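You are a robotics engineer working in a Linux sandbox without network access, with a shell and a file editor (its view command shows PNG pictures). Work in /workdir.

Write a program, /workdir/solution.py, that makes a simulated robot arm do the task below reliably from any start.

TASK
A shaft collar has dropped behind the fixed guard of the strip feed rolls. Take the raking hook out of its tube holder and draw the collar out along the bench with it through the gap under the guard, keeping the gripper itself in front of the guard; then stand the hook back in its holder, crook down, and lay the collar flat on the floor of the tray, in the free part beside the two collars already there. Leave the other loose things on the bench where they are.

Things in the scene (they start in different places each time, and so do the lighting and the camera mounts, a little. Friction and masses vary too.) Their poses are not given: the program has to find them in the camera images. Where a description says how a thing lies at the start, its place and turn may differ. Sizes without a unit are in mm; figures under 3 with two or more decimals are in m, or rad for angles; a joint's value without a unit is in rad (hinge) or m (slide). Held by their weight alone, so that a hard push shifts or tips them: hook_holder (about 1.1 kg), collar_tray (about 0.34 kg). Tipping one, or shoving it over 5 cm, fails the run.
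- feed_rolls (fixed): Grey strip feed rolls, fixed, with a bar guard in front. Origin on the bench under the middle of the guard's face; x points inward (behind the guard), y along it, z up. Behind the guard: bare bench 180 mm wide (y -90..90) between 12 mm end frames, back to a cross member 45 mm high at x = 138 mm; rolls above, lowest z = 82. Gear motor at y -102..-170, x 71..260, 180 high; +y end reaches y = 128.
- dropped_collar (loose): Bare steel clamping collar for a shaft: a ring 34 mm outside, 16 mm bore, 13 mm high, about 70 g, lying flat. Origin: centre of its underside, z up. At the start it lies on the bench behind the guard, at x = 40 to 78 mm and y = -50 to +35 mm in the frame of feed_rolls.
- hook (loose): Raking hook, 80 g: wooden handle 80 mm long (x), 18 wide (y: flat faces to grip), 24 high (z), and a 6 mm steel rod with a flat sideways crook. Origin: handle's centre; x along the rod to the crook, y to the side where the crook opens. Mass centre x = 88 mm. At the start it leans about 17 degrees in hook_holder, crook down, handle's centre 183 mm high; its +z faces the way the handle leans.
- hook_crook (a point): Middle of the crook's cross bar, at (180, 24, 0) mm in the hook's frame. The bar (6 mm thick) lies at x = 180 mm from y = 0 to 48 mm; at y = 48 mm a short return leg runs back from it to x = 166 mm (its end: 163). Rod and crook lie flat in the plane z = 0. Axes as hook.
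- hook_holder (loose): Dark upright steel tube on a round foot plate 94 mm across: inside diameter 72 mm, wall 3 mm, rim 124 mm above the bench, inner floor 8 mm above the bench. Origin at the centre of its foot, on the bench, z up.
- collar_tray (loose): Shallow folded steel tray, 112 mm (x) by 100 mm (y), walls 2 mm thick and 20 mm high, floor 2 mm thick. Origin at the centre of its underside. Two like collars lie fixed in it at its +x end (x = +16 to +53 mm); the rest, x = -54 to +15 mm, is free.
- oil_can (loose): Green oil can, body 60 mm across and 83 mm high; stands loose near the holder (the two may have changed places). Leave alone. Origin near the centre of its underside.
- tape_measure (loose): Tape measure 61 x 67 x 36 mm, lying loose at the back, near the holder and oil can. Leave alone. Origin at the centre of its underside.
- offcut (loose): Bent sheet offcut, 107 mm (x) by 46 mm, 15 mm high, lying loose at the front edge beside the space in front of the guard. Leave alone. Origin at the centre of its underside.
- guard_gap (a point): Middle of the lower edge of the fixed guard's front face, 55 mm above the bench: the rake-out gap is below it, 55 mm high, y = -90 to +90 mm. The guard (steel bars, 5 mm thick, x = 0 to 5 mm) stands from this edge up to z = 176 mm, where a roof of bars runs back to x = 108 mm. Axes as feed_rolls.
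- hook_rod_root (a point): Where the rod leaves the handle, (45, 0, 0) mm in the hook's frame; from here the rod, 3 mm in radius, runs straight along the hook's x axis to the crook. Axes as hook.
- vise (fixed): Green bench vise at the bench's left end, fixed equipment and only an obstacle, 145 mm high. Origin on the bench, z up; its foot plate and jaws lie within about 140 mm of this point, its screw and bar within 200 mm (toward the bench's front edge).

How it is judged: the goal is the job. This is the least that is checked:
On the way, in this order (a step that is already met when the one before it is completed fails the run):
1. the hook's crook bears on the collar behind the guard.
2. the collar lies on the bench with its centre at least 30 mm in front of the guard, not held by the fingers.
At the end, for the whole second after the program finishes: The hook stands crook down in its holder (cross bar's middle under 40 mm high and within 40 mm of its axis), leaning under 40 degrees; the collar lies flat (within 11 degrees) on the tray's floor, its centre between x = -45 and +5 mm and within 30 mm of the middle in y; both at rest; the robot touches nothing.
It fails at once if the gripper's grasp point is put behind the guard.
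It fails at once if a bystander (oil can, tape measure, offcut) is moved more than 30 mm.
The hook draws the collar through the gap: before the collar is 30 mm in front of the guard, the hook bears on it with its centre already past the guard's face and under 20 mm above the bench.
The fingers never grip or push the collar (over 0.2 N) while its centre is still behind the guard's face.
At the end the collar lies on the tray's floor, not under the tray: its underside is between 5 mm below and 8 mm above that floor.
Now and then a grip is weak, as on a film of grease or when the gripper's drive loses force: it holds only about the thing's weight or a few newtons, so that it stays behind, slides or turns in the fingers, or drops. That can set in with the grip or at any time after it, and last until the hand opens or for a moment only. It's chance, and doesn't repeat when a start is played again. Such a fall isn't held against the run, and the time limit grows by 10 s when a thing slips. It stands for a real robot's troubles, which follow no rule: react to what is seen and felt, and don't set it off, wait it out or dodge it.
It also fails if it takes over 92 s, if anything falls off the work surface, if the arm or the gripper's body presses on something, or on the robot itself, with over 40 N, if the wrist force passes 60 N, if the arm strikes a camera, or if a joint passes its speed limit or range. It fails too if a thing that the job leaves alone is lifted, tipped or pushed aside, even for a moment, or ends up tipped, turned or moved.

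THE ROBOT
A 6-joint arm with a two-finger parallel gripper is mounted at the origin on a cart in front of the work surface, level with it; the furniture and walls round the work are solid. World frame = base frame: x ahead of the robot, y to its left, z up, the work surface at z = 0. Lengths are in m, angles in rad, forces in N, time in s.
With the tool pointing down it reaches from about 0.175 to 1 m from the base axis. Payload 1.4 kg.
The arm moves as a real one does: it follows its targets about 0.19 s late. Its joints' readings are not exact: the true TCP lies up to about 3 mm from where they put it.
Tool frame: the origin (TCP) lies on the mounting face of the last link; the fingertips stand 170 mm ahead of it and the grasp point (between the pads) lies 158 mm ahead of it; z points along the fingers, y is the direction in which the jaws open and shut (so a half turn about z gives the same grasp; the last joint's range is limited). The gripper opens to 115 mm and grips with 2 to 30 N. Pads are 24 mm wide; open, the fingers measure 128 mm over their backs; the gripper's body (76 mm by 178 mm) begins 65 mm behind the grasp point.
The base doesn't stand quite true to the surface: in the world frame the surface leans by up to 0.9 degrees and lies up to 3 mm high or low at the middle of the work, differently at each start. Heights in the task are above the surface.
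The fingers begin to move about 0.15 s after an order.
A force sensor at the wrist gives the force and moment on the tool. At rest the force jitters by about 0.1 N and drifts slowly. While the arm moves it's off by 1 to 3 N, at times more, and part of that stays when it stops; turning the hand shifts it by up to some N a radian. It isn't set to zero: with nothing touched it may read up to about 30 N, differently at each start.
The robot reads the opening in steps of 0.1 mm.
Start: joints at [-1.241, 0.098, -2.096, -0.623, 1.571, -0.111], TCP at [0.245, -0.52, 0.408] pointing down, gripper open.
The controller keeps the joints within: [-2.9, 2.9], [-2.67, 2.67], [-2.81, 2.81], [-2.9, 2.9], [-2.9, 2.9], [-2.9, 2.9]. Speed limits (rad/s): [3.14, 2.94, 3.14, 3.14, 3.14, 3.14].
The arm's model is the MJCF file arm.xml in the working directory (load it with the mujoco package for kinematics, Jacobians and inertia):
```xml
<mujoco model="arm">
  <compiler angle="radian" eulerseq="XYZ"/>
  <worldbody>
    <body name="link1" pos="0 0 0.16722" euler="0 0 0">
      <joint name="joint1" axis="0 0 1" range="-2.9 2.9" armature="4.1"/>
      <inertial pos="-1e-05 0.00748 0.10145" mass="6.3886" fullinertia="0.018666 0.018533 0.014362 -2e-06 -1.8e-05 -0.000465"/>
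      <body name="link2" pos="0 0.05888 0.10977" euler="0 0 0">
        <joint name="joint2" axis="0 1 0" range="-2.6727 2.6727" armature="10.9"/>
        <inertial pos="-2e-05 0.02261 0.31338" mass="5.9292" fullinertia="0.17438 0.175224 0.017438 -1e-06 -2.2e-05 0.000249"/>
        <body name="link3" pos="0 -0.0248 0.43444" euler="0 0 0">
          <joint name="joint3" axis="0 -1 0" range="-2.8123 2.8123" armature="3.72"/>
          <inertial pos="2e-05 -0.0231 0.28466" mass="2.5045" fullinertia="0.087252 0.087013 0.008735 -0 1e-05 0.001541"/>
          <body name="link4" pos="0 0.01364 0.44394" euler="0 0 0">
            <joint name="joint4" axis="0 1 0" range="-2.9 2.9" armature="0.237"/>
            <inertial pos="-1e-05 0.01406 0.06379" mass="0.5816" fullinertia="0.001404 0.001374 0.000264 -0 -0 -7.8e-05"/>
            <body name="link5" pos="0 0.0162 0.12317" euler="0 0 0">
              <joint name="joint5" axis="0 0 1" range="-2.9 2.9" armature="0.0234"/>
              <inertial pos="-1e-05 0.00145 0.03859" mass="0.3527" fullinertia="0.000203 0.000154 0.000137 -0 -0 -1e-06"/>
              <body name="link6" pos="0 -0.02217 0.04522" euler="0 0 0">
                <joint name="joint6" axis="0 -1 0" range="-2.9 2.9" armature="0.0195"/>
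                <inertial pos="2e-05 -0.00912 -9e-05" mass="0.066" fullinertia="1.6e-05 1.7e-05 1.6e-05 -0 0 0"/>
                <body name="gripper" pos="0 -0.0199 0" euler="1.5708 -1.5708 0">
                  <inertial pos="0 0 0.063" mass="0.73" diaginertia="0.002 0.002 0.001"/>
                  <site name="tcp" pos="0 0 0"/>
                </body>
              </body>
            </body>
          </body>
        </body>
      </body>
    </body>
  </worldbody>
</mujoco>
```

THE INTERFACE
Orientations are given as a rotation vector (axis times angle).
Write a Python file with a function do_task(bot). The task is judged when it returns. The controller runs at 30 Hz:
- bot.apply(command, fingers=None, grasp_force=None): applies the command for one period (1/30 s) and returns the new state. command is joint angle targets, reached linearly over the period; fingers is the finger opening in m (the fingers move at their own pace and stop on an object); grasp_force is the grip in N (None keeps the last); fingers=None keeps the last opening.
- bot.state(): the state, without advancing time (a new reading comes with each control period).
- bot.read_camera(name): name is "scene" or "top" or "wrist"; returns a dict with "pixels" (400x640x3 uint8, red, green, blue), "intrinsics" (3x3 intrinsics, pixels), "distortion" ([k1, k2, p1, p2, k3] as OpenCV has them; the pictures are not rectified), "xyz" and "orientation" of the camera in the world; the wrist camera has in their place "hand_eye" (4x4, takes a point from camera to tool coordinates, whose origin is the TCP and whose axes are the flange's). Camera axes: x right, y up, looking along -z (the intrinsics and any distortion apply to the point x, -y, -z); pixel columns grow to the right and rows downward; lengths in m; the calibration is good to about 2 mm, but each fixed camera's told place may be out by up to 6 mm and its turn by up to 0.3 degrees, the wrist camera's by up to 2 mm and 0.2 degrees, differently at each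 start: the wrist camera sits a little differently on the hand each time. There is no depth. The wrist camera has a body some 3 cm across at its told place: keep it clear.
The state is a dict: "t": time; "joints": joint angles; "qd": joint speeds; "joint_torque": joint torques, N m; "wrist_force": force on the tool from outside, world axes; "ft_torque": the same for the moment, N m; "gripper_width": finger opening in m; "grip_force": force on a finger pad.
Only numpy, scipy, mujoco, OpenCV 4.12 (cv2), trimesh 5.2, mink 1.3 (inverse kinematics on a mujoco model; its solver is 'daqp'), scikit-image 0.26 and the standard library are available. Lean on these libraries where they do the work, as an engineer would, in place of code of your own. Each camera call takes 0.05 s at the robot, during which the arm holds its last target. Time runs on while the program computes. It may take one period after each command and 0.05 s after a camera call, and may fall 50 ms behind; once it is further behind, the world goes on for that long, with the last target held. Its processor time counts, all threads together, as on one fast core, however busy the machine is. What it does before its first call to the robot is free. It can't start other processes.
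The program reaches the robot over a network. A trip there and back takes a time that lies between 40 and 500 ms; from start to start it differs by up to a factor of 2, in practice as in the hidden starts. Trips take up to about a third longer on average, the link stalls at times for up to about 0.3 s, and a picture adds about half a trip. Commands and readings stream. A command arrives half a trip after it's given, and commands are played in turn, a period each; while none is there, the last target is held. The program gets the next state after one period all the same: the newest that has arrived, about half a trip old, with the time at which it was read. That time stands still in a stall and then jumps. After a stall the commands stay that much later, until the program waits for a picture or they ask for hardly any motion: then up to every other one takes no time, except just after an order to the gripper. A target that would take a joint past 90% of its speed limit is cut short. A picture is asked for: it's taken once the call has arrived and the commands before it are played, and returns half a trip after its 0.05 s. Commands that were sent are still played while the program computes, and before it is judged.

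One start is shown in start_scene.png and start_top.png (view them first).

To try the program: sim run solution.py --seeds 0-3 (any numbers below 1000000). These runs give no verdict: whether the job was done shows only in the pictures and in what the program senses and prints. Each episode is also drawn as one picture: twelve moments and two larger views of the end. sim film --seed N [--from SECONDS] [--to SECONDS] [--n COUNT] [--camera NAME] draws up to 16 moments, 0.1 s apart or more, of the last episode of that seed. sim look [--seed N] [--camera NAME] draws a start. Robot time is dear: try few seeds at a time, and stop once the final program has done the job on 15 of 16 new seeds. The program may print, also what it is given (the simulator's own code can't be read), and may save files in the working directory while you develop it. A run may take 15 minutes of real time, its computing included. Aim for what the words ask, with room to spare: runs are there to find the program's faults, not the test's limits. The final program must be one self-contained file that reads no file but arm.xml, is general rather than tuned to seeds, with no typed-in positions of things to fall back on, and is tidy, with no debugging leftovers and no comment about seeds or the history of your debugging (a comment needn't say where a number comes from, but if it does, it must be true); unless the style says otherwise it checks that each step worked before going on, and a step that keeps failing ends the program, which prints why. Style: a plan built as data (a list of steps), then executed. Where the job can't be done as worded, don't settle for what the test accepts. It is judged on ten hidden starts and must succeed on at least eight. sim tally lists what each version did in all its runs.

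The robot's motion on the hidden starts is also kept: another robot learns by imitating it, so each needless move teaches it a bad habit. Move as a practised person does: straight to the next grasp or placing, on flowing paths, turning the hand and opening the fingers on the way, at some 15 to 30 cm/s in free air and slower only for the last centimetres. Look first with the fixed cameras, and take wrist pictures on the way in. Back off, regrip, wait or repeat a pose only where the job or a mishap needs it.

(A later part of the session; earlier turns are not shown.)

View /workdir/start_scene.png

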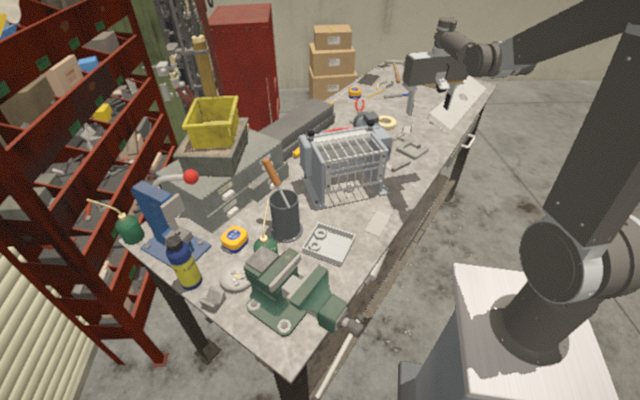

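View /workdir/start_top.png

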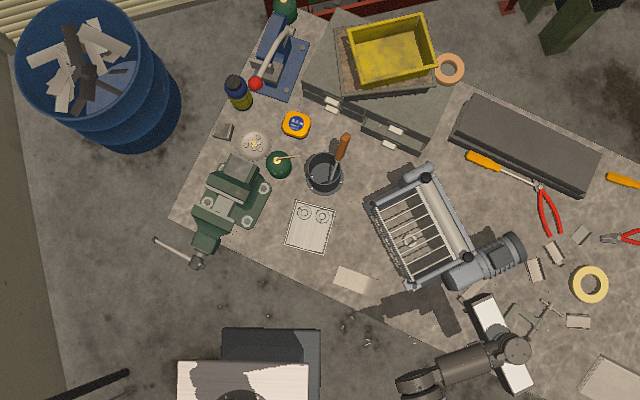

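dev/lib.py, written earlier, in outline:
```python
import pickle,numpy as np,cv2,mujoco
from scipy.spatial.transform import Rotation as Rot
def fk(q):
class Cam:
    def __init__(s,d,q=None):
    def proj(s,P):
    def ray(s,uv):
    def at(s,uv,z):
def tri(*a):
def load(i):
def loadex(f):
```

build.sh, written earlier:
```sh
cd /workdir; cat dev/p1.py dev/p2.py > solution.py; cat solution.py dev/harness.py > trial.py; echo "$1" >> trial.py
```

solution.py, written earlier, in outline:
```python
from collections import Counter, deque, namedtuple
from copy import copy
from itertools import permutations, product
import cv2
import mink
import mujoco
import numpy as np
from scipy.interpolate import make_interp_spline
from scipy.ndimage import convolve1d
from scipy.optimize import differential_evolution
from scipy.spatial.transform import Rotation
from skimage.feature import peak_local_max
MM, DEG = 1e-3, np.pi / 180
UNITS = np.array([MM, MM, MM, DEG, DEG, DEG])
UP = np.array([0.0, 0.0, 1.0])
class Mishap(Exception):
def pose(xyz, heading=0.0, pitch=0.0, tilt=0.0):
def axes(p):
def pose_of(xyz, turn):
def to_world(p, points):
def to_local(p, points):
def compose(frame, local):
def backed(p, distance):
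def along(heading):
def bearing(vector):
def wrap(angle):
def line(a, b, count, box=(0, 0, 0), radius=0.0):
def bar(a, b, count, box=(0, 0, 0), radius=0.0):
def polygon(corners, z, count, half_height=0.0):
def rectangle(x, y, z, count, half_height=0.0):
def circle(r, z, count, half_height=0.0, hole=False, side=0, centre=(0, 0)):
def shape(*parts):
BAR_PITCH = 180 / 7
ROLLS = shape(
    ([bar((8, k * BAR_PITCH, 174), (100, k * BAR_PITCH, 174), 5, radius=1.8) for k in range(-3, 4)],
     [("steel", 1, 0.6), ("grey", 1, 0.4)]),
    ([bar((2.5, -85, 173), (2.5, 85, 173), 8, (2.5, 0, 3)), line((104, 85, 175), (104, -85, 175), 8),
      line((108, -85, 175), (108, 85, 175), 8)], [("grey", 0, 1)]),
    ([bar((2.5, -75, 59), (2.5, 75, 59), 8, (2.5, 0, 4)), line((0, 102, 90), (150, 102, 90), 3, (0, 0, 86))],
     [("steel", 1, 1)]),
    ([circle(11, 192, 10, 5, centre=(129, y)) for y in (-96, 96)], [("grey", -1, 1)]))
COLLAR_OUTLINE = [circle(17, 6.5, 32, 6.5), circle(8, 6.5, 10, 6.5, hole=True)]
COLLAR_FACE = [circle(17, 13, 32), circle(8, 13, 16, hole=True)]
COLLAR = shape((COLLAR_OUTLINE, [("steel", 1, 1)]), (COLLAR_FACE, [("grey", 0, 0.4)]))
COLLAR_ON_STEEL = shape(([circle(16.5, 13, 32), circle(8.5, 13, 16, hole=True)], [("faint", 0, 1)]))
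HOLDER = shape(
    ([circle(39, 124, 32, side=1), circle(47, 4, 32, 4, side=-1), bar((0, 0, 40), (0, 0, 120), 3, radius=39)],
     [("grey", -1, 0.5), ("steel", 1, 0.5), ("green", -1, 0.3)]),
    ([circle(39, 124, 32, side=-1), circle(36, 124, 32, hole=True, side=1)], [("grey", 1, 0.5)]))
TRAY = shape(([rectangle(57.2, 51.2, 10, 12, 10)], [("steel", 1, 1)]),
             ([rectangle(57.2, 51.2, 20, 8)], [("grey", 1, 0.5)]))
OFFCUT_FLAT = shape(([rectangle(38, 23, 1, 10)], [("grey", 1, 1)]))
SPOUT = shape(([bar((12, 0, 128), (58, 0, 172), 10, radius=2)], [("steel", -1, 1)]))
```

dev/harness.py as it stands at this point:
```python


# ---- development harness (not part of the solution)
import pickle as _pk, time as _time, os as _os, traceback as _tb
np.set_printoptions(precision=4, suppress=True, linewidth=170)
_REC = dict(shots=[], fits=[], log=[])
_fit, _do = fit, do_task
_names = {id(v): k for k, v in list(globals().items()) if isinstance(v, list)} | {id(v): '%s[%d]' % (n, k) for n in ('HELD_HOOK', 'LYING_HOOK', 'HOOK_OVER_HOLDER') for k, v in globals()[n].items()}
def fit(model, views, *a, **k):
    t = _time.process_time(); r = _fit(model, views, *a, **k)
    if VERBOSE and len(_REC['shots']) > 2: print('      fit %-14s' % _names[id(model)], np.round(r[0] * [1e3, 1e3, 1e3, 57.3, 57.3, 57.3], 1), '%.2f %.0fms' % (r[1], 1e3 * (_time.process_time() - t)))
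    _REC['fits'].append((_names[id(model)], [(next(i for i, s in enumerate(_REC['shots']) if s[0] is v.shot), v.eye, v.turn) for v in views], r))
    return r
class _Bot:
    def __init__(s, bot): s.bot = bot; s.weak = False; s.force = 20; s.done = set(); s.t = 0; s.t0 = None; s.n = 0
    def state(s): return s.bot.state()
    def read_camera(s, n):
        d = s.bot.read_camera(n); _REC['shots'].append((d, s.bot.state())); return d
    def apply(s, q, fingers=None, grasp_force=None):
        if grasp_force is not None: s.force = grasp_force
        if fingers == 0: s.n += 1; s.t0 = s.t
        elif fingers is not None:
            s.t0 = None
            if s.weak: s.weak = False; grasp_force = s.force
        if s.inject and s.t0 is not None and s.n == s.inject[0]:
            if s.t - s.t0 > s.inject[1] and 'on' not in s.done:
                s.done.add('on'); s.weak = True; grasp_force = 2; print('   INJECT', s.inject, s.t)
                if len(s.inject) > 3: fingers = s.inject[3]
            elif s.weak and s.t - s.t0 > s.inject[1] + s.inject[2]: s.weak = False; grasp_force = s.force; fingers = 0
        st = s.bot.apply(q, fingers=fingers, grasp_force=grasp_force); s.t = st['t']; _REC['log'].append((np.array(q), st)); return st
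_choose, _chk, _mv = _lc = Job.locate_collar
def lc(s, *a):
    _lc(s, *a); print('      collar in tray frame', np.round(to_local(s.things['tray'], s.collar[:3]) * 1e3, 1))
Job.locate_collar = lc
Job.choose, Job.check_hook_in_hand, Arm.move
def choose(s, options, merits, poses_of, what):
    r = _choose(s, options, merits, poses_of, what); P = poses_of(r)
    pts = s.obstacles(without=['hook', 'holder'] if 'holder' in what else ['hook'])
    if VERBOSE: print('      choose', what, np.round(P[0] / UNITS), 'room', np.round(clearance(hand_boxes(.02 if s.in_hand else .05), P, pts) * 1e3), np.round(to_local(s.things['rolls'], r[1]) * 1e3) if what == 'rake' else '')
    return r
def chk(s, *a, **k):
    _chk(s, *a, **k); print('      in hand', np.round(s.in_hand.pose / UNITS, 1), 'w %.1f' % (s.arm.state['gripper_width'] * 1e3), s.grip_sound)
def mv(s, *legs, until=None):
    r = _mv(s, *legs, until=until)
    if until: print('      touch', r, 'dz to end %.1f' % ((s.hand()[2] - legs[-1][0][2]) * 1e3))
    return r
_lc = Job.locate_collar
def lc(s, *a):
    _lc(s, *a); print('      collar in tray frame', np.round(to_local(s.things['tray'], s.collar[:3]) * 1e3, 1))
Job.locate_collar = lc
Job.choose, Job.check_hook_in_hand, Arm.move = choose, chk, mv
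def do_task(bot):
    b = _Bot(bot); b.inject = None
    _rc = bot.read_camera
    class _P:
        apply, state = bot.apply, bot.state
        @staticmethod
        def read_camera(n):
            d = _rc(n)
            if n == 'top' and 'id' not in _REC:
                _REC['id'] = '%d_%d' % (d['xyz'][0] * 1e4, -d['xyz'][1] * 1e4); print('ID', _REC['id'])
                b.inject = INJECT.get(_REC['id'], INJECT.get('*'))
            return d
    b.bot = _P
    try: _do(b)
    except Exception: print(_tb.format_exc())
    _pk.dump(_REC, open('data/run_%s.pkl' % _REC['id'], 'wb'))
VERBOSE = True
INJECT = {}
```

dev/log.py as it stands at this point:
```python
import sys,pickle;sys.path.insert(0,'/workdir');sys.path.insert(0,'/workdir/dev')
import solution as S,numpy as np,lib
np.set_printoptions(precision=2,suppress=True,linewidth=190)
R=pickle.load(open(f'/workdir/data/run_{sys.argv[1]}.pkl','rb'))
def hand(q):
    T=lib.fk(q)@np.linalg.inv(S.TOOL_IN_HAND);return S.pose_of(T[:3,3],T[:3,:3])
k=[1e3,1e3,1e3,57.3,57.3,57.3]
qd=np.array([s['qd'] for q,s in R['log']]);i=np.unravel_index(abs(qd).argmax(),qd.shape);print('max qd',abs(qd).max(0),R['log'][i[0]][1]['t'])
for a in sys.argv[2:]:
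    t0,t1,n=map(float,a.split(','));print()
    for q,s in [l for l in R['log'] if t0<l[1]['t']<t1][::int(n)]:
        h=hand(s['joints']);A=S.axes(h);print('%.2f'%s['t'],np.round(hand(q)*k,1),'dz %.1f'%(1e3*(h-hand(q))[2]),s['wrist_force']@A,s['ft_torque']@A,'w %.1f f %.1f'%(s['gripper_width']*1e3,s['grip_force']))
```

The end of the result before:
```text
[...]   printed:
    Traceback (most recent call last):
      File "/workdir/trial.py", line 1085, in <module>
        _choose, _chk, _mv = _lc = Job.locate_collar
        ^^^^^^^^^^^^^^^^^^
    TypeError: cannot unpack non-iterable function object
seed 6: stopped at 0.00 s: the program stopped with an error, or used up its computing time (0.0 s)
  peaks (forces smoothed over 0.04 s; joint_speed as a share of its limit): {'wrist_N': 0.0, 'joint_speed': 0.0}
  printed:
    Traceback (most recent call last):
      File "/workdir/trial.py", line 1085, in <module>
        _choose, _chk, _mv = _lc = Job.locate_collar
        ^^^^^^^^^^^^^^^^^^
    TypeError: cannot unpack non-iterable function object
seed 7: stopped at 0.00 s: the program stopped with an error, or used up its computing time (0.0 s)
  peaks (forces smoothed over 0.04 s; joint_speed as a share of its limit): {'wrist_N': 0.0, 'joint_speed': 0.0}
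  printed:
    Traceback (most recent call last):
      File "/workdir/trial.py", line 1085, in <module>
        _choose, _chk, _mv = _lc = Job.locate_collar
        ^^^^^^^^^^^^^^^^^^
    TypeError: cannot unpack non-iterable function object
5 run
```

```bash
cd /workdir; python - <<'E'
s=open('dev/harness.py').read()
blk="_lc = Job.locate_collar\ndef lc(s, *a):\n    _lc(s, *a); print('      collar in tray frame', np.round(to_local(s.things['tray'], s.collar[:3]) * 1e3, 1))\nJob.locate_collar = lc\n"
s=s.replace(blk,'',1);open('dev/harness.py','w').write(s)
E
echo 'python -c "import trial" || exit 1' >> dev/build.sh
sh dev/build.sh && sim run trial.py --seeds 1,4,5,6,7 | grep -v 'fit \(COLLAR\|HOLDER\|HOOK_O\)'; wc -l solution.py
```

```text
seed 1: ran (31.83 s, 1.1 s of it while the program computed)
  peaks (forces smoothed over 0.04 s; joint_speed as a share of its limit): {'wrist_N': 6.51, 'joint_speed': 0.62}
  printed:
      0.0 s  survey the bench
    ID 4033_1923
      0.0 s  look behind the guard
          fit ROLLS          [ 418.2 -356.2   -0.1  -54.9    0.     0. ] 0.34 127ms
      2.3 s  take the hook
          choose grip the hook [ 622. -261.  180.  135.  108.   11.] room [22. 64.] 
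          fit STANDING_HOOK  [ 620.7 -260.9  177.3  146.4   63.7    5.6] 0.69 100ms
          choose grip the hook [ 622. -261.  180.  135.  107.   11.] room [23. 65.] 
      6.4 s  rake the collar out
          choose rake [ 359. -176.   85.  -79.   60.   12.] room [43. 26. 27. 27. 32.] [-70.  50.   0.]
          fit HELD_HOOK[-1]  [ 2.1  2.1 -0.2 -0.1  2.5  0.7] 0.52 156ms
          in hand [  4.3   2.    2.9  -8.1 -40.2  -8.7] w 20.3 True
          choose rake [ 371. -173.   86.  -83.   58.   11.] room [41. 25. 27. 24. 30.] [-70.  50.   0.]
          touch True dz to end 4.5
          fit HELD_HOOK[-1]  [ 0.1  0.1 -0.2 -0.  -0.1  0.2] 0.54 139ms
          in hand [  4.4   2.    2.9  -7.9 -40.2  -8.5] w 20.3 True
     16.7 s  stand the hook in its holder
          choose stand the hook in its holder [ 599. -175.  344.  -92.  115.    4.] room [148.  96.  33.] 
          in hand [  4.3   2.    3.   -7.4 -40.3  -7.8] w 20.3 True
     22.4 s  leave the hook standing
          choose grip the collar [ 417. -273.   18.  -55.   78.    0.] room [ 7. 34.] 
          fit STANDING_HOOK  [ 597.1 -162.3  172.7 -107.6   59.7   -5. ] 0.33 120ms
          fit STANDING_HOOK  [ 598.7 -162.5  174.   -99.1   61.5    5. ] 0.67 111ms
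     24.3 s  pick up the collar
          choose grip the collar [ 417. -273.   18.  -55.   78.    0.] room [ 7. 34.] 
          collar in tray frame [ -32.6 -141.7    0. ]
     26.2 s  lay the collar in the tray
          choose lay the collar down [ 434. -134.   20.   -3.   78.    0.] room [16. 40.] 
          fit TRAY           [ 455.7 -134.7    0.    -2.7    0.     0. ] 0.46 68ms
          touch False dz to end 1.5
          collar in tray frame [-18.5   0.7   2. ]
     30.5 s  done
seed 4: ran (32.19 s, 1.28 s of it while the program computed)
  peaks (forces smoothed over 0.04 s; joint_speed as a share of its limit): {'wrist_N': 7.75, 'joint_speed': 0.61}
  printed:
      0.0 s  survey the bench
    ID 4003_1915
      0.0 s  look behind the guard
          fit ROLLS          [ 453.2 -331.5    1.8  -69.8    0.     0. ] 0.37 80ms
      2.6 s  take the hook
          choose grip the hook [ 669. -254.  181.  138.  106.    7.] room [30. 65.] 
          fit STANDING_HOOK  [ 665.9 -251.1  178.8  143.4   64.3    4.1] 0.69 140ms
          choose grip the hook [ 667. -252.  181.  137.  107.    7.] room [30. 63.] 
      7.2 s  rake the collar out
          choose rake [ 390. -143.   87.  -72.   60.    7.] room [42. 28. 29. 23. 25.] [-70.   0.   0.]
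          fit HELD_HOOK[-1]  [ 2.2  1.2 -0.4 -0.2  2.   2.1] 0.51 96ms
          in hand [  4.2   1.1   3.1  -3.8 -40.1  -3.9] w 18.4 True
          choose rake [ 388. -141.   88.  -71.   58.    5.] room [35. 29. 30. 24. 24.] [-70.   0.   0.]
          touch True dz to end 4.6
          fit HELD_HOOK[-1]  [ 0.4 -0.2  0.1 -0.2 -0.6  0.8] 0.53 152ms
          in hand [  4.5   0.9   3.4  -3.4 -40.7  -3.2] w 18.1 True
     17.6 s  stand the hook in its holder
          choose stand the hook in its holder [ 678. -181.  346. -123.  116.    2.] room [136.  73.  25.] 
          in hand [  4.3   1.    3.5  -4.3 -41.1  -3.7] w 18.1 True
     22.9 s  leave the hook standing
          choose grip the collar [ 424. -271.   20.  -55.   78.    0.] room [ 8. 20.] 
          fit STANDING_HOOK  [ 673.7 -173.5  179.2 -144.5   62.7   -5. ] 0.25 118ms
          fit STANDING_HOOK  [ 675.7 -176.4  173.7 -136.3   63.     5. ] 0.63 104ms
     24.7 s  pick up the collar
          choose grip the collar [ 424. -271.   20.  -55.   78.    0.] room [ 8. 20.] 
          collar in tray frame [ -10.4 -128.4    0. ]
     26.6 s  lay the collar in the tray
          choose lay the collar down [ 467. -151.   22.  -24.   78.    0.] room [16. 42.] 
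          fit TRAY           [ 485.8 -160.2    0.9  -24.     0.     0. ] 0.47 68ms
          touch False dz to end 2.0
          collar in tray frame [-18.5  -0.7   2. ]
     30.8 s  done
seed 5: ran (30.81 s, 1.23 s of it while the program computed)
  peaks (forces smoothed over 0.04 s; joint_speed as a share of its limit): {'wrist_N': 4.37, 'joint_speed': 0.58}
  printed:
      0.0 s  survey the bench
    ID 3625_2138
      0.0 s  look behind the guard
          fit ROLLS          [ 454.7 -365.5   -5.5  -66.8    0.     0. ] 0.39 124ms
      2.4 s  take the hook
          choose grip the hook [ 627. -190.  174.  122.  105.    1.] room [32. 76.] 
          fit STANDING_HOOK  [ 625.7 -181.9  173.6  119.9   64.4    2.2] 0.68 160ms
          choose grip the hook [ 626. -183.  176.  120.  106.    2.] room [34. 83.] 
      6.6 s  rake the collar out
          choose rake [ 384. -179.   80.  -67.   60.    0.] room [36. 22. 22. 17. 16.] [-85.  30.   0.]
          fit HELD_HOOK[-1]  [ 2.2  0.6 -0.6 -0.6  0.9  1.8] 0.53 136ms
          in hand [  4.3   0.6   3.    0.8 -41.1   1.7] w 18.2 True
          choose rake [ 383. -178.   81.  -66.   59.   -2.] room [37. 21. 21. 19. 16.] [-85.  30.   0.]
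          touch True dz to end 3.7
          fit HELD_HOOK[-1]  [-0.   0.1  0.1  0.4 -0.3 -1. ] 0.54 167ms
          in hand [  4.2   0.7   3.    0.4 -41.4   0.7] w 18.1 True
     16.4 s  stand the hook in its holder
          choose stand the hook in its holder [614. -78. 338. -61. 116.  -0.] room [173. 122.  66.] 
          in hand [  4.1   0.2   3.1  -0.3 -41.7   1.2] w 18.1 True
     21.0 s  leave the hook standing
          choose grip the collar [ 443. -279.   12.  -67.   78.    0.] room [18. 42.] 
          fit STANDING_HOOK  [607.6 -77.6 171.3 -91.8  62.3  -5. ] 0.19 123ms
          fit STANDING_HOOK  [612.4 -78.3 171.5 -76.3  63.    5. ] 0.75 108ms
     23.1 s  pick up the collar
          choose grip the collar [ 443. -279.   12.  -67.   78.    0.] room [18. 42.] 
          collar in tray frame [  30.4 -156.3    0. ]
     24.9 s  lay the collar in the tray
          choose lay the collar down [ 439. -116.   14.   -2.   78.    0.] room [11. 26.] 
          fit TRAY           [ 459.3 -116.6   -1.8  -15.9    0.     0. ] 0.51 76ms
          touch False dz to end 1.4
          collar in tray frame [-20.   -0.7   2. ]
     29.4 s  done
seed 6: ran (31.75 s, 1.32 s of it while the program computed)
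  peaks (forces smoothed over 0.04 s; joint_speed as a share of its limit): {'wrist_N': 4.98, 'joint_speed': 0.62}
  printed:
      0.0 s  survey the bench
    ID 3855_2176
      0.0 s  look behind the guard
          fit ROLLS          [ 444.6 -337.8    3.   -70.3    0.     0. ] 0.37 80ms
      2.5 s  take the hook
          choose grip the hook [ 647. -307.  178.  128.  105.    3.] room [28. 48.] 
          fit STANDING_HOOK  [ 644.6 -304.7  181.3  127.6   65.3    2.5] 0.70 119ms
          choose grip the hook [ 645. -306.  184.  128.  107.    2.] room [33. 49.] 
      6.7 s  rake the collar out
          choose rake [ 429. -132.   89.  -70.   60.    0.] room [35. 27. 29. 24. 18.] [-85.  20.   0.]
          fit HELD_HOOK[-1]  [ 2.7  0.9 -1.6 -0.4  0.5  3.2] 0.51 179ms
          in hand [  5.3   0.9   2.6   1.8 -41.6   2.7] w 18.2 True
          choose rake [ 427. -130.   91.  -69.   60.   -3.] room [29. 27. 29. 25. 16.] [-85.  20.   0.]
          touch True dz to end 3.8
          fit HELD_HOOK[-1]  [ 0.1  0.1 -0.1 -0.1  0.2 -0.5] 0.49 148ms
          in hand [  5.4   1.    2.6   1.4 -41.3   2.3] w 18.2 True
     16.8 s  stand the hook in its holder
          choose stand the hook in its holder [ 636. -206.  348.  -70.  116.   -0.] room [114.  88.  38.] 
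          in hand [  5.5   1.2   2.6   1.2 -41.5   2.2] w 18.2 True
     22.0 s  leave the hook standing
          choose grip the collar [ 437. -253.   21.  -70.   78.    0.] room [17. 40.] 
          fit STANDING_HOOK  [ 630.7 -202.   186.  -101.4   70.6   -5. ] 0.18 223ms
          fit STANDING_HOOK  [ 639.1 -207.   178.3  -88.4   63.4    5. ] 0.69 226ms
     24.1 s  pick up the collar
          choose grip the collar [ 437. -253.   21.  -70.   78.    0.] room [17. 40.] 
          collar in tray frame [ -31.6 -127.4    0. ]
     26.1 s  lay the collar in the tray
          choose lay the collar down [ 497. -143.   23.  -24.   78.    0.] room [13. 15.] 
          fit TRAY           [ 516.4 -153.1    3.4  -23.6    0.     0. ] 0.46 92ms
          touch False dz to end 1.4
          collar in tray frame [-18.5  -0.7   2. ]
     30.4 s  done
seed 7: ran (31.21 s, 1.09 s of it while the program computed)
  peaks (forces smoothed over 0.04 s; joint_speed as a share of its limit): {'wrist_N': 4.77, 'joint_speed': 0.58}
  printed:
      0.0 s  survey the bench
    ID 3768_2019
      0.0 s  look behind the guard
          fit ROLLS          [ 462.9 -389.3   -4.3  -67.5    0.     0. ] 0.35 132ms
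      2.4 s  take the hook
          choose grip the hook [ 612. -319.  174.  128.  106.    2.] room [21. 54.] 
          fit STANDING_HOOK  [ 610.8 -315.7  175.1  125.5   64.5    2.5] 0.66 104ms
          choose grip the hook [ 612. -317.  178.  125.  106.    3.] room [22. 60.] 
      6.6 s  rake the collar out
          choose rake [ 411. -193.   81.  -57.   60.    0.] room [36. 23. 17. 22. 49.] [-85. -10.   0.]
          fit HELD_HOOK[-1]  [ 0.2  1.7  1.9 -0.4  1.   1.2] 0.47 159ms
          in hand [  1.1   1.7   3.6   0.5 -41.    1.2] w 18.1 True
          choose rake [ 410. -193.   79.  -57.   59.   -1.] room [34. 24. 22. 23. 48.] [-85. -10.   0.]
          touch True dz to end 5.5
          fit HELD_HOOK[-1]  [ 0.2  0.2  0.5  0.  -1.1 -1.3] 0.47 148ms
          in hand [  1.    1.8   4.1  -0.3 -42.1   0.2] w 17.9 True
     16.8 s  stand the hook in its holder
          choose stand the hook in its holder [ 603. -212.  337.  -74.  117.    0.] room [147.  93.  44.] 
          in hand [  0.3   1.9   4.3  -1.3 -41.8  -0.8] w 17.9 True
     21.6 s  leave the hook standing
          choose grip the collar [ 429. -316.   13.  -67.   78.    0.] room [15. 40.] 
          fit STANDING_HOOK  [ 599.6 -206.3  177.5 -106.    67.2   -4.9] 0.26 99ms
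          fit STANDING_HOOK  [ 606.  -209.8  173.2  -84.1   63.2    3. ] 0.73 68ms
     23.6 s  pick up the collar
          choose grip the collar [ 429. -316.   13.  -67.   78.    0.] room [15. 40.] 
          collar in tray frame [  51.9 -126.4    0. ]
     25.5 s  lay the collar in the tray
          choose lay the collar down [ 466. -176.   15.  -45.   78.    0.] room [16. 43.] 
          fit TRAY           [ 481.  -186.4    0.5  -45.1    0.     0. ] 0.40 87ms
          touch False dz to end 1.9
          collar in tray frame [-18.5   2.2   2. ]
     29.8 s  done
seed 1 drawn, picture: /workdir/pics/film_26_1.png
seed 4 drawn, picture: /workdir/pics/film_26_4.png
seed 5 drawn, picture: /workdir/pics/film_26_5.png
seed 6 drawn, picture: /workdir/pics/film_26_6.png
seed 7 drawn, picture: /workdir/pics/film_26_7.png
5 run
1054 solution.py
```

```bash
cd /workdir; sim film --seed 4 --from 6.5 --to 24 --n 16 --camera scene; grep -n "^def \|^class \|    def " solution.py | awk -F'[:(]' '{print $2}' | sort | uniq -d
```

View /workdir/pics/film_26_4.png

```text
picture: /workdir/pics/part_0_4.png
    def __init__
    def penalty
```

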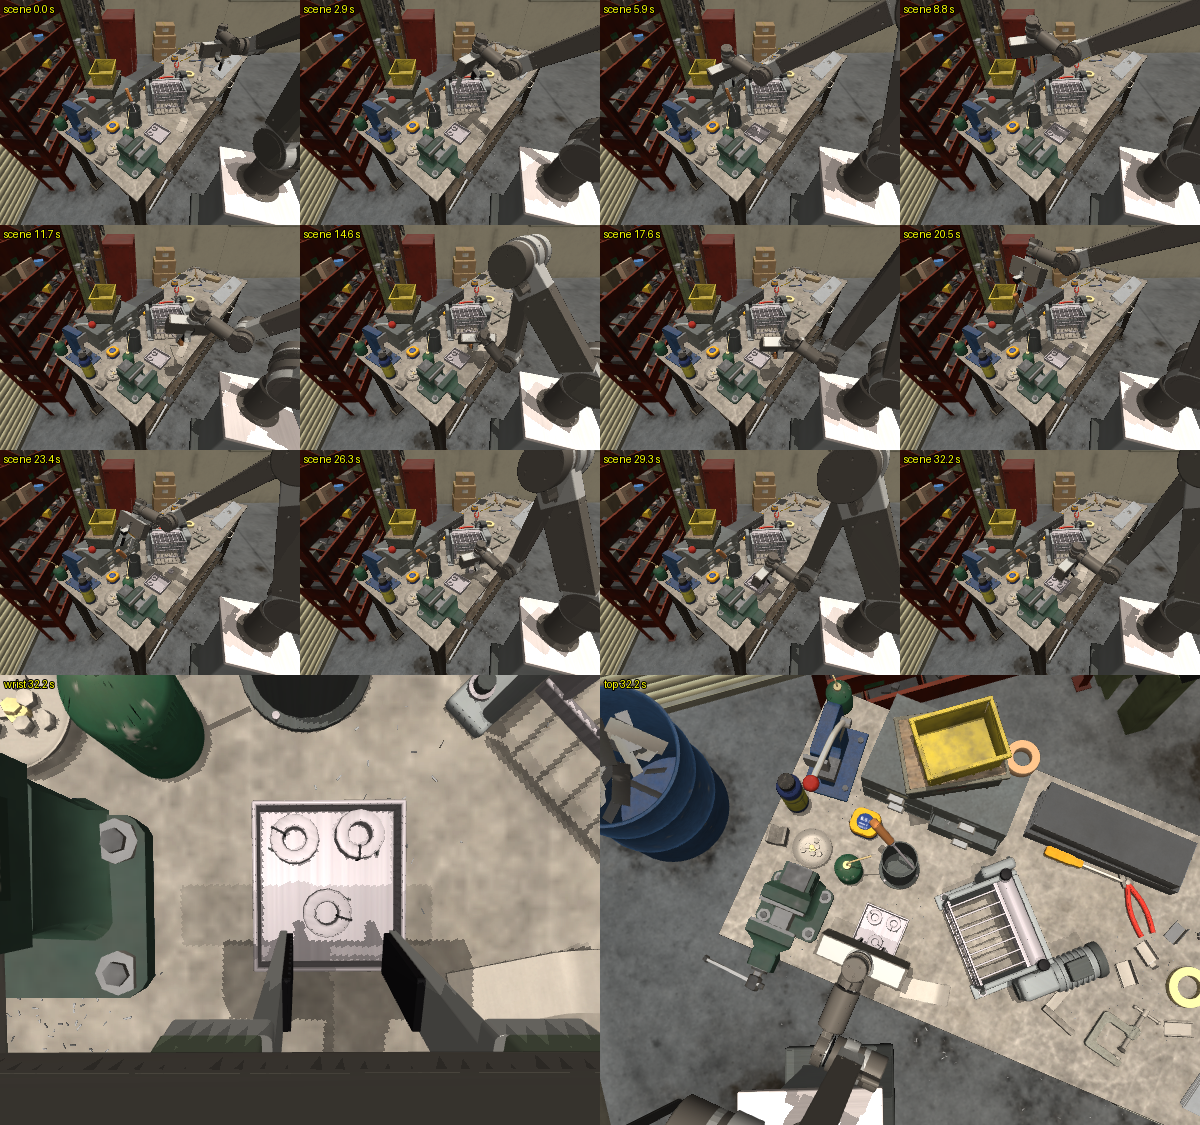

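```bash
cd /workdir; python - <<'E'
s=open('dev/harness.py').read()
s=s.replace("_REC['log'].append((np.array(q), st))","_REC['log'].append((np.array(q), st)); J = _J[0]; _REC['world'].append((J.things.copy(), J.in_hand if J.holding else None, J.hook)); _REC['green'] = J.green")
s=s.replace("log=[])","log=[], world=[])\n_J = []; _init = Job.__init__\ndef _ji(s, bot): _J.append(s); _init(s, bot)\nJob.__init__ = _ji")
s=s.replace("    _pk.dump(","""    _REC['end'] = len(_REC['log'])
    try:
        J = _J[0]; J.arm.held_width = None; J.travel(J.parked, [(raised(J.arm.target, .08), FAST)]); J.arm.settle(); _REC['after'] = bot.read_camera('top')
    except Exception: print(_tb.format_exc())
    _pk.dump(""")
open('dev/harness.py','w').write(s)
E
cat > dev/audit.py <<'E'
import sys,pickle;sys.path.insert(0,'/workdir');sys.path.insert(0,'/workdir/dev')
from solution import *;import lib
ims=[]
for f in sys.argv[1:]:
    R=pickle.load(open(f'/workdir/data/run_{f}.pkl','rb'));m={};behind=-1
    for (q,s),(th,ih,hk) in list(zip(R['log'],R['world']))[:R['end']]:
        if not th:continue
        T=lib.fk(s['joints'])@np.linalg.inv(TOOL_IN_HAND);h=pose_of(T[:3,3],T[:3,:3]);B=hand_boxes(s['gripper_width']);B[-3:,1]-=.006
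        parts={'hand':B};g=to_local(th['rolls'],h[:3])
        if abs(g[1])<.102:behind=max(behind,g[0])
        if ih:parts['hook']=boxes_round(to_world(ih.pose,np.vstack([lattice((40,177),(0,0),(0,0),step=6),lattice((177,177),(0,48),(0,0),step=6)*[1,ih.side,1]])),.003)
        O={n:to_world(p,SOLIDS[n]) for n,p in th.items()};O['green']=R['green']
        for a,b in parts.items():
            for n,p in O.items():
                c=clearance(b,h,p)[0]
                if c<m.get((a,n),(1,))[0]:m[a,n]=(c,s['t'])
    print(f,'grasp x max %.0f;'%(behind*1e3),' '.join('%s/%s %.0f@%.1f'%(*k,v[0]*1e3,v[1]) for k,v in m.items() if v[0]<.02))
    a=R['shots'][0][0]['pixels'].astype(int);b=R['after']['pixels'].astype(int)
    d=np.clip(128+3*(b-a),0,255);im=np.vstack([b[95:325,230:480],d[95:325,230:480]]).astype('u1')[...,::-1];im=cv2.resize(im,None,fx=2,fy=2,interpolation=cv2.INTER_CUBIC);cv2.putText(im,f,(5,20),0,.6,(0,255,255),2);ims.append(im)
n=min(4,len(ims))
while len(ims)%n:ims.append(0*ims[0])
cv2.imwrite('/tmp/audit.png',np.vstack([np.hstack(ims[i:i+n]) for i in range(0,len(ims),n)]))
E
sh dev/build.sh "INJECT={'3861_1947':(1,.4,99),'4033_1923':(1,3.0,.4,.035),'3679_2161':(1,8.3,.4,.035),'3654_2077':(1,.5,.6,.035)}" && sim run trial.py --seeds 0-3 | grep -v 'fit \(HOLDER\|ROLLS\)'; python dev/audit.py 3861_1947 4033_1923 3679_2161 3654_2077
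```

View /tmp/audit.png

```text
seed 0: ran (38.93 s, 1.59 s of it while the program computed)
  peaks (forces smoothed over 0.04 s; joint_speed as a share of its limit): {'wrist_N': 5.93, 'joint_speed': 0.57}
  printed:
      0.0 s  survey the bench
    ID 3861_1947
      0.0 s  look behind the guard
          fit COLLAR         [ 500.8 -397.4   -0.4    0.     0.     0. ] 0.44 50ms
      2.6 s  take the hook
          choose grip the hook [ 622. -220.  177.   93.  105.    3.] room [30. 75.] 
          fit STANDING_HOOK  [ 623.8 -215.7  181.4   94.5   66.5    2.3] 0.69 152ms
          choose grip the hook [ 624. -217.  184.   94.  108.    2.] room [35. 84.] 
       INJECT (1, 0.4, 99) 6.3417
      6.5 s  rake the collar out
          choose rake [ 415. -139.   85.  -61.   60.    0.] room [23. 19. 19. 21. 16.] [-85.  20.   0.]
             failed: it slipped out of the fingers
      7.4 s  find the hook again
          fit STANDING_HOOK  [ 618.8 -213.8  182.6   40.7   74.     0. ] 0.11 136ms
          fit STANDING_HOOK  [ 610.4 -207.7  181.3   89.    67.1   -0.2] 0.68 80ms
          fit STANDING_HOOK  [ 616.9 -203.9  182.5   28.6   73.6   -0.4] 0.42 124ms
          fit STANDING_HOOK  [ 614.3 -209.6  182.3   94.    73.2   -0.7] 0.36 88ms
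      8.5 s  take the hook
          choose grip the hook [ 610. -209.  184.   89.  109.   -0.] room [36. 84.] 
          fit STANDING_HOOK  [ 609.9 -200.8  187.3   92.    73.5   -1.6] 0.68 104ms
          choose grip the hook [ 610. -202.  190.   92.  115.   -2.] room [39. 83.] 
     11.6 s  rake the collar out
          choose rake [ 415. -139.   85.  -61.   60.   -0.] room [23. 19. 19. 21. 16.] [-85.  20.   0.]
          fit HELD_HOOK[-1]  [ 6.2  0.8 -0.4 -0.4 -1.3 -1. ] 0.50 128ms
          in hand [  7.1   0.8   5.9  -0.9 -43.3  -0.5] w 17.9 True
          fit COLLAR         [ 501.7 -395.2   -0.4    0.     0.     0. ] 0.30 94ms
          fit COLLAR         [ 504.6 -396.9   -0.4    0.     0.     0. ] 0.53 96ms
          choose rake [ 415. -133.   88.  -61.   61.    1.] room [21. 19. 17. 22. 18.] [-85.  20.   0.]
          touch True dz to end 4.9
          fit HELD_HOOK[-1]  [ 0.2 -0.  -0.1  0.  -0.8 -0.1] 0.52 112ms
          in hand [  7.4   0.8   5.9  -1.  -44.1  -0.6] w 17.9 True
          fit COLLAR         [ 440.1 -259.7   -0.4    0.     0.     0. ] 0.51 34ms
     21.4 s  stand the hook in its holder
          choose stand the hook in its holder [ 678. -134.  348. -116.  119.    1.] room [174. 118.  66.] 
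          fit HOOK_OVER_HOLDER[-1] [ 0.1 -0.  -0.4  0.   0.2  0.2] 0.53 156ms
          in hand [  7.7   0.7   5.7  -0.9 -43.9  -0.5] w 17.9 True
     26.3 s  leave the hook standing
          choose grip the collar [ 439. -258.   17.  -56.   78.    0.] room [14. 29.] 
          fit STANDING_HOOK  [ 679.7 -123.   173.9 -138.4   60.8   -5. ] 0.17 92ms
          fit STANDING_HOOK  [ 681.5 -126.2  174.6 -128.    61.2    5. ] 0.71 60ms
     28.3 s  pick up the collar
          choose grip the collar [ 439. -258.   17.  -56.   78.    0.] room [14. 29.] 
          fit COLLAR         [ 439.4 -259.9   -0.4    0.     0.     0. ] 0.55 44ms
          collar in tray frame [  -7.8 -141.4    0. ]
     30.4 s  lay the collar in the tray
          choose lay the collar down [ 471. -122.   19.   -4.   78.    0.] room [11. 19.] 
          fit TRAY           [ 491.  -129.9    2.9  -18.4    0.     0. ] 0.46 84ms
          touch False dz to end 1.5
          fit COLLAR         [ 471.7 -121.9    2.9    0.     0.     0. ] 0.16 52ms
          collar in tray frame [-20.   -0.7   2. ]
     34.9 s  done
seed 1: ran (16.0 s, 1.57 s of it while the program computed)
  peaks (forces smoothed over 0.04 s; joint_speed as a share of its limit): {'wrist_N': 1.38, 'joint_speed': 0.6}
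  printed:
      0.0 s  survey the bench
    ID 4033_1923
      0.0 s  look behind the guard
          fit COLLAR         [ 435.3 -408.1    0.1    0.     0.     0. ] 0.42 47ms
      2.4 s  take the hook
          choose grip the hook [ 622. -261.  180.  135.  108.   11.] room [22. 64.] 
          fit STANDING_HOOK  [ 620.7 -260.8  177.4  147.1   63.8    5.4] 0.68 124ms
          choose grip the hook [ 622. -261.  180.  136.  107.   11.] room [23. 66.] 
      6.5 s  rake the collar out
          choose rake [ 359. -176.   86.  -79.   60.   12.] room [43. 26. 27. 27. 32.] [-70.  50.   0.]
       INJECT (1, 3.0, 0.4, 0.035) 9.05
             failed: it slipped out of the fingers
      9.8 s  find the hook again
          fit LYING_HOOK[1]  [ 856.9 -510.6   10.4  141.    -4.9    0. ] 0.23 123ms
          fit LYING_HOOK[-1] [ 855.1 -510.5   27.9  152.9    0.8    0. ] 0.17 99ms
          fit LYING_HOOK[1]  [ 860.1 -513.8   14.7  306.1    4.1    0. ] 0.14 92ms
          fit LYING_HOOK[-1] [ 856.  -510.5   27.1  308.5    9.     0. ] 0.14 96ms
          fit LYING_HOOK[1]  [ 906.8 -480.4    8.2  110.7   -5.     0. ] 0.30 92ms
          fit LYING_HOOK[-1] [ 905.7 -494.6   27.2  106.3    9.5    0. ] 0.23 99ms
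          fit LYING_HOOK[1]  [ 902.7 -504.7   26.2  268.5   10.2    0. ] 0.16 88ms
          fit LYING_HOOK[-1] [ 909.3 -504.7   10.1  271.7   11.     0. ] 0.14 92ms
          fit LYING_HOOK[1]  [ 847.  -487.3   23.6 -123.2   -0.     0. ] 0.12 99ms
          fit LYING_HOOK[-1] [ 846.5 -487.3   10.6 -136.2    3.5    0. ] 0.18 100ms
          fit LYING_HOOK[1]  [ 851.3 -483.1   19.9   48.2    2.3    0. ] 0.24 100ms
          fit LYING_HOOK[-1] [ 850.2 -473.7   14.5   59.    11.     0. ] 0.24 64ms
     11.1 s  take the hook
             failed: the arm cannot reach a pose to grip the hook
     11.1 s  take the hook
             failed: the arm cannot reach a pose to grip the hook
     11.1 s  take the hook
             failed: the arm cannot reach a pose to grip the hook
     11.1 s  take the hook
             failed: the arm cannot reach a pose to grip the hook
    Giving up: 'take the hook' failed 4 times, last because the arm cannot reach a pose to grip the hook.
seed 2: ran (46.38 s, 2.41 s of it while the program computed)
  peaks (forces smoothed over 0.04 s; joint_speed as a share of its limit): {'wrist_N': 5.01, 'joint_speed': 0.62}
  printed:
      0.0 s  survey the bench
    ID 3679_2161
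      0.0 s  look behind the guard
          fit COLLAR         [ 482.  -423.6   -4.6    0.     0.     0. ] 0.44 48ms
      2.6 s  take the hook
          choose grip the hook [ 642. -188.  176.  114.  106.    1.] room [34. 84.] 
          fit STANDING_HOOK  [ 643.4 -187.1  175.2  111.1   64.7    3. ] 0.70 116ms
          choose grip the hook [ 644. -188.  178.  111.  107.    3.] room [34. 84.] 
      6.7 s  rake the collar out
          choose rake [ 417. -168.   81.  -70.   60.    0.] room [40. 25. 23. 27. 39.] [-85.  20.   0.]
          fit HELD_HOOK[-1]  [ 0.4  0.9  0.7 -0.3  0.7  0.3] 0.49 112ms
          in hand [  2.    0.9   2.8  -0.1 -41.3   0.4] w 18.0 True
          choose rake [ 416. -168.   80.  -70.   59.   -0.] room [40. 25. 23. 27. 37.] [-85.  20.   0.]
          touch True dz to end 3.7
       INJECT (1, 8.3, 0.4, 0.035) 14.4833
             failed: it slipped out of the fingers
     15.3 s  find the hook again
          fit LYING_HOOK[1]  [ 434.9 -226.1   19.1  107.6    7.5    0. ] 0.29 103ms
          fit LYING_HOOK[-1] [ 434.3 -226.8   17.2  114.     8.5    0. ] 0.29 91ms
          fit LYING_HOOK[1]  [ 436.6 -234.6    3.4  290.7   11.     0. ] 0.43 95ms
          fit LYING_HOOK[-1] [ 437.5 -233.3   22.6  290.6    8.1    0. ] 0.47 92ms
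          fit LYING_HOOK[1]  [ 441.7 -227.    11.2  115.9   10.8    0. ] 0.30 111ms
          fit LYING_HOOK[-1] [ 440.9 -226.    22.7  111.     8.5    0. ] 0.28 92ms
          fit LYING_HOOK[1]  [ 445.8 -231.8   10.3  301.9    8.9    0. ] 0.29 87ms
          fit LYING_HOOK[-1] [ 444.  -233.7   22.6  291.1   10.2    0. ] 0.49 88ms
          fit LYING_HOOK[1]  [1054.1 -165.9    6.1   93.4    5.9    0. ] 0.16 91ms
          fit LYING_HOOK[-1] [1055.7 -167.6    3.6   92.3    7.6    0. ] 0.14 92ms
          fit LYING_HOOK[1]  [1049.4 -173.2    3.6  263.1   -3.     0. ] 0.18 95ms
          fit LYING_HOOK[-1] [1038.8 -175.9   23.1  263.3    4.2    0. ] 0.28 91ms
     17.1 s  take the hook
          choose grip the hook [ 443. -231.   23.  -69.   58.    0.] room [ 7. 35.] 
          fit LYING_HOOK[-1] [ 439.2 -233.9   18.7  290.6    7.7   -1.2] 0.48 88ms
          choose grip the hook [ 438. -231.   19.  -69.   56.   -1.] room [ 6. 30.] 
     21.5 s  rake the collar out
          choose rake [ 417. -168.   81.  -70.   66.    0.] room [43. 25. 22. 27. 44.] [-85.  20.   0.]
          fit HELD_HOOK[-1]  [ 0.4  1.  -1.2 -0.5  0.  -1. ] 0.48 138ms
          in hand [  3.2   1.    1.8  -1.1 -48.   -0.3] w 17.9 True
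          fit COLLAR         [ 471.5 -387.8   -4.6    0.     0.     0. ] 0.25 90ms
          fit COLLAR         [ 478.8 -384.8   -4.6    0.     0.     0. ] 0.30 84ms
          choose rake [ 425. -165.   82.  -70.   66.    1.] room [42. 22. 21. 17. 46.] [-85.  20.   0.]
          touch True dz to end 4.4
          fit HELD_HOOK[-1]  [ 0.3  0.   0.3  0.1 -0.5  0.1] 0.48 144ms
          in hand [  3.2   1.    2.2  -1.  -48.5  -0.2] w 17.9 True
          fit COLLAR         [ 439.3 -286.6   -4.6    0.     0.     0. ] 0.40 40ms
     29.5 s  stand the hook in its holder
          choose stand the hook in its holder [647. -85. 338. -73. 123.   1.] room [164. 123.  72.] 
          fit HOOK_OVER_HOLDER[-1] [ 0.  -0.  -0.2  0.2  0.1  0.3] 0.40 155ms
          in hand [  3.3   1.    2.1  -0.6 -48.4  -0.2] w 17.9 True
     34.2 s  leave the hook standing
          choose grip the collar [ 439. -285.   13.  -70.   78.    0.] room [16. 42.] 
          fit STANDING_HOOK  [ 640.4  -73.   178.4 -106.    69.7   -4.2] 0.21 115ms
          fit STANDING_HOOK  [650.1 -78.4 173.9 -74.5  64.7  -0.5] 0.68 109ms
     36.1 s  pick up the collar
          choose grip the collar [ 439. -285.   13.  -70.   78.    0.] room [16. 40.] 
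          fit COLLAR         [ 439.1 -286.5   -4.6    0.     0.     0. ] 0.56 52ms
          collar in tray frame [   2.4 -137.8    0. ]
     38.1 s  lay the collar in the tray
          choose lay the collar down [ 493. -157.   15.  -33.   78.    0.] room [14. 32.] 
          fit TRAY           [ 511.2 -170.3   -1.8  -32.4    0.     0. ] 0.46 70ms
          touch False dz to end 2.3
          fit COLLAR         [ 495.2 -161.2   -1.8    0.     0.     0. ] 0.13 51ms
          collar in tray frame [-18.5  -0.7   2. ]
     42.4 s  done
seed 3: ran (39.36 s, 1.43 s of it while the program computed)
  peaks (forces smoothed over 0.04 s; joint_speed as a share of its limit): {'wrist_N': 6.36, 'joint_speed': 0.62}
  printed:
      0.0 s  survey the bench
    ID 3654_2077
      0.0 s  look behind the guard
          fit COLLAR         [ 446.8 -448.2   -6.4    0.     0.     0. ] 0.40 40ms
      2.3 s  take the hook
          choose grip the hook [ 655. -183.  171.  142.  107.    6.] room [29. 78.] 
          fit STANDING_HOOK  [ 652.  -178.4  175.3  146.7   65.9    4. ] 0.66 128ms
          choose grip the hook [ 653. -179.  178.  142.  108.    6.] room [32. 83.] 
      6.5 s  rake the collar out
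          choose rake [ 367. -218.   79.  -68.   60.    5.] room [40. 23. 23. 18. 45.] [-85.  50.   0.]
       INJECT (1, 0.5, 0.6, 0.035) 6.5083
             failed: it slipped out of the fingers
      7.7 s  find the hook again
          fit STANDING_HOOK  [ 647.8 -190.5  176.6  112.5   68.1   -5. ] 0.18 124ms
          fit STANDING_HOOK  [ 645.3 -192.   169.2  123.9   61.4    5. ] 0.60 104ms
          fit STANDING_HOOK  [ 655.6 -198.2  171.5  115.5   63.    -5. ] 0.05 127ms
          fit STANDING_HOOK  [ 655.2 -199.1  163.9  130.6   58.     5. ] 0.05 100ms
      8.8 s  take the hook
          choose grip the hook [ 646. -193.  172.  124.  103.    5.] room [32. 83.] 
          fit STANDING_HOOK  [ 643.9 -189.9  173.8  115.7   63.8    8.8] 0.63 76ms
          choose grip the hook [ 645. -191.  176.  116.  106.    9.] room [33. 83.] 
     11.9 s  rake the collar out
          choose rake [ 355. -221.   79.  -62.   60.   -0.] room [42. 16. 16. 16. 48.] [-85.  50.   0.]
          fit HELD_HOOK[-1]  [ 1.2  1.3  0.7 -0.1  5.1 -0.1] 0.43 180ms
          in hand [  2.7   1.3   3.3  -0.1 -36.9   0. ] w 17.9 True
          fit COLLAR         [ 447.7 -447.    -6.4    0.     0.     0. ] 0.30 80ms
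          fit COLLAR         [ 448.6 -452.7   -6.4    0.     0.     0. ] 0.41 88ms
          choose rake [ 353. -221.   79.  -62.   55.    0.] room [41. 15. 15. 15. 48.] [-85.  50.   0.]
          touch True dz to end 7.1
          fit HELD_HOOK[-1]  [ 0.3  0.   0.6 -0.2 -0.5 -0.7] 0.48 128ms
          in hand [  2.6   1.3   3.9  -0.7 -37.5  -0.4] w 17.9 True
          fit COLLAR         [ 435.7 -313.9   -6.4    0.     0.     0. ] 0.47 36ms
     22.1 s  stand the hook in its holder
          choose stand the hook in its holder [608. -90. 336. -54. 112.   0.] room [167. 141.  72.] 
          fit HOOK_OVER_HOLDER[-1] [-0.1  0.1  0.4 -0.1  0.  -0. ] 0.44 128ms
          in hand [  2.3   1.4   4.2  -0.7 -37.4  -0.4] w 17.9 True
     26.8 s  leave the hook standing
          choose grip the collar [ 435. -312.   11.  -62.   78.    0.] room [16. 40.] 
          fit STANDING_HOOK  [599.2 -85.2 171.6 -84.   65.1  -4.5] 0.28 112ms
          fit STANDING_HOOK  [605.1 -87.4 170.9 -67.5  63.3   5. ] 0.69 95ms
     29.1 s  pick up the collar
          choose grip the collar [ 435. -312.   11.  -62.   78.    0.] room [16. 40.] 
          fit COLLAR         [ 435.3 -314.3   -6.4    0.     0.     0. ] 0.52 54ms
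          collar in tray frame [ -61.4 -126.5    0. ]
     31.0 s  lay the collar in the tray
          choose lay the collar down [ 486. -192.   13.   -5.   78.    0.] room [16. 46.] 
          fit TRAY           [ 505.3 -189.3   -3.6   -6.1    0.     0. ] 0.39 72ms
          touch False dz to end 1.8
          fit COLLAR         [ 494.  -179.6   -3.6    0.     0.     0. ] 0.08 56ms
          collar in tray frame [-20.   -0.7   2. ]
     35.5 s  done
seed 0 drawn, picture: /workdir/pics/film_30_0.png
seed 1 drawn, picture: /workdir/pics/film_30_1.png
seed 2 drawn, picture: /workdir/pics/film_30_2.png
seed 3 drawn, picture: /workdir/pics/film_30_3.png
4 run
Traceback (most recent call last):
  File "/workdir/dev/audit.py", line 5, in <module>
    R=pickle.load(open(f'/workdir/data/run_{f}.pkl','rb'));m={};behind=-1
ModuleNotFoundError: No module named 'program'
```

```text
The path /tmp/audit.png does not exist. Please provide a valid path.
```

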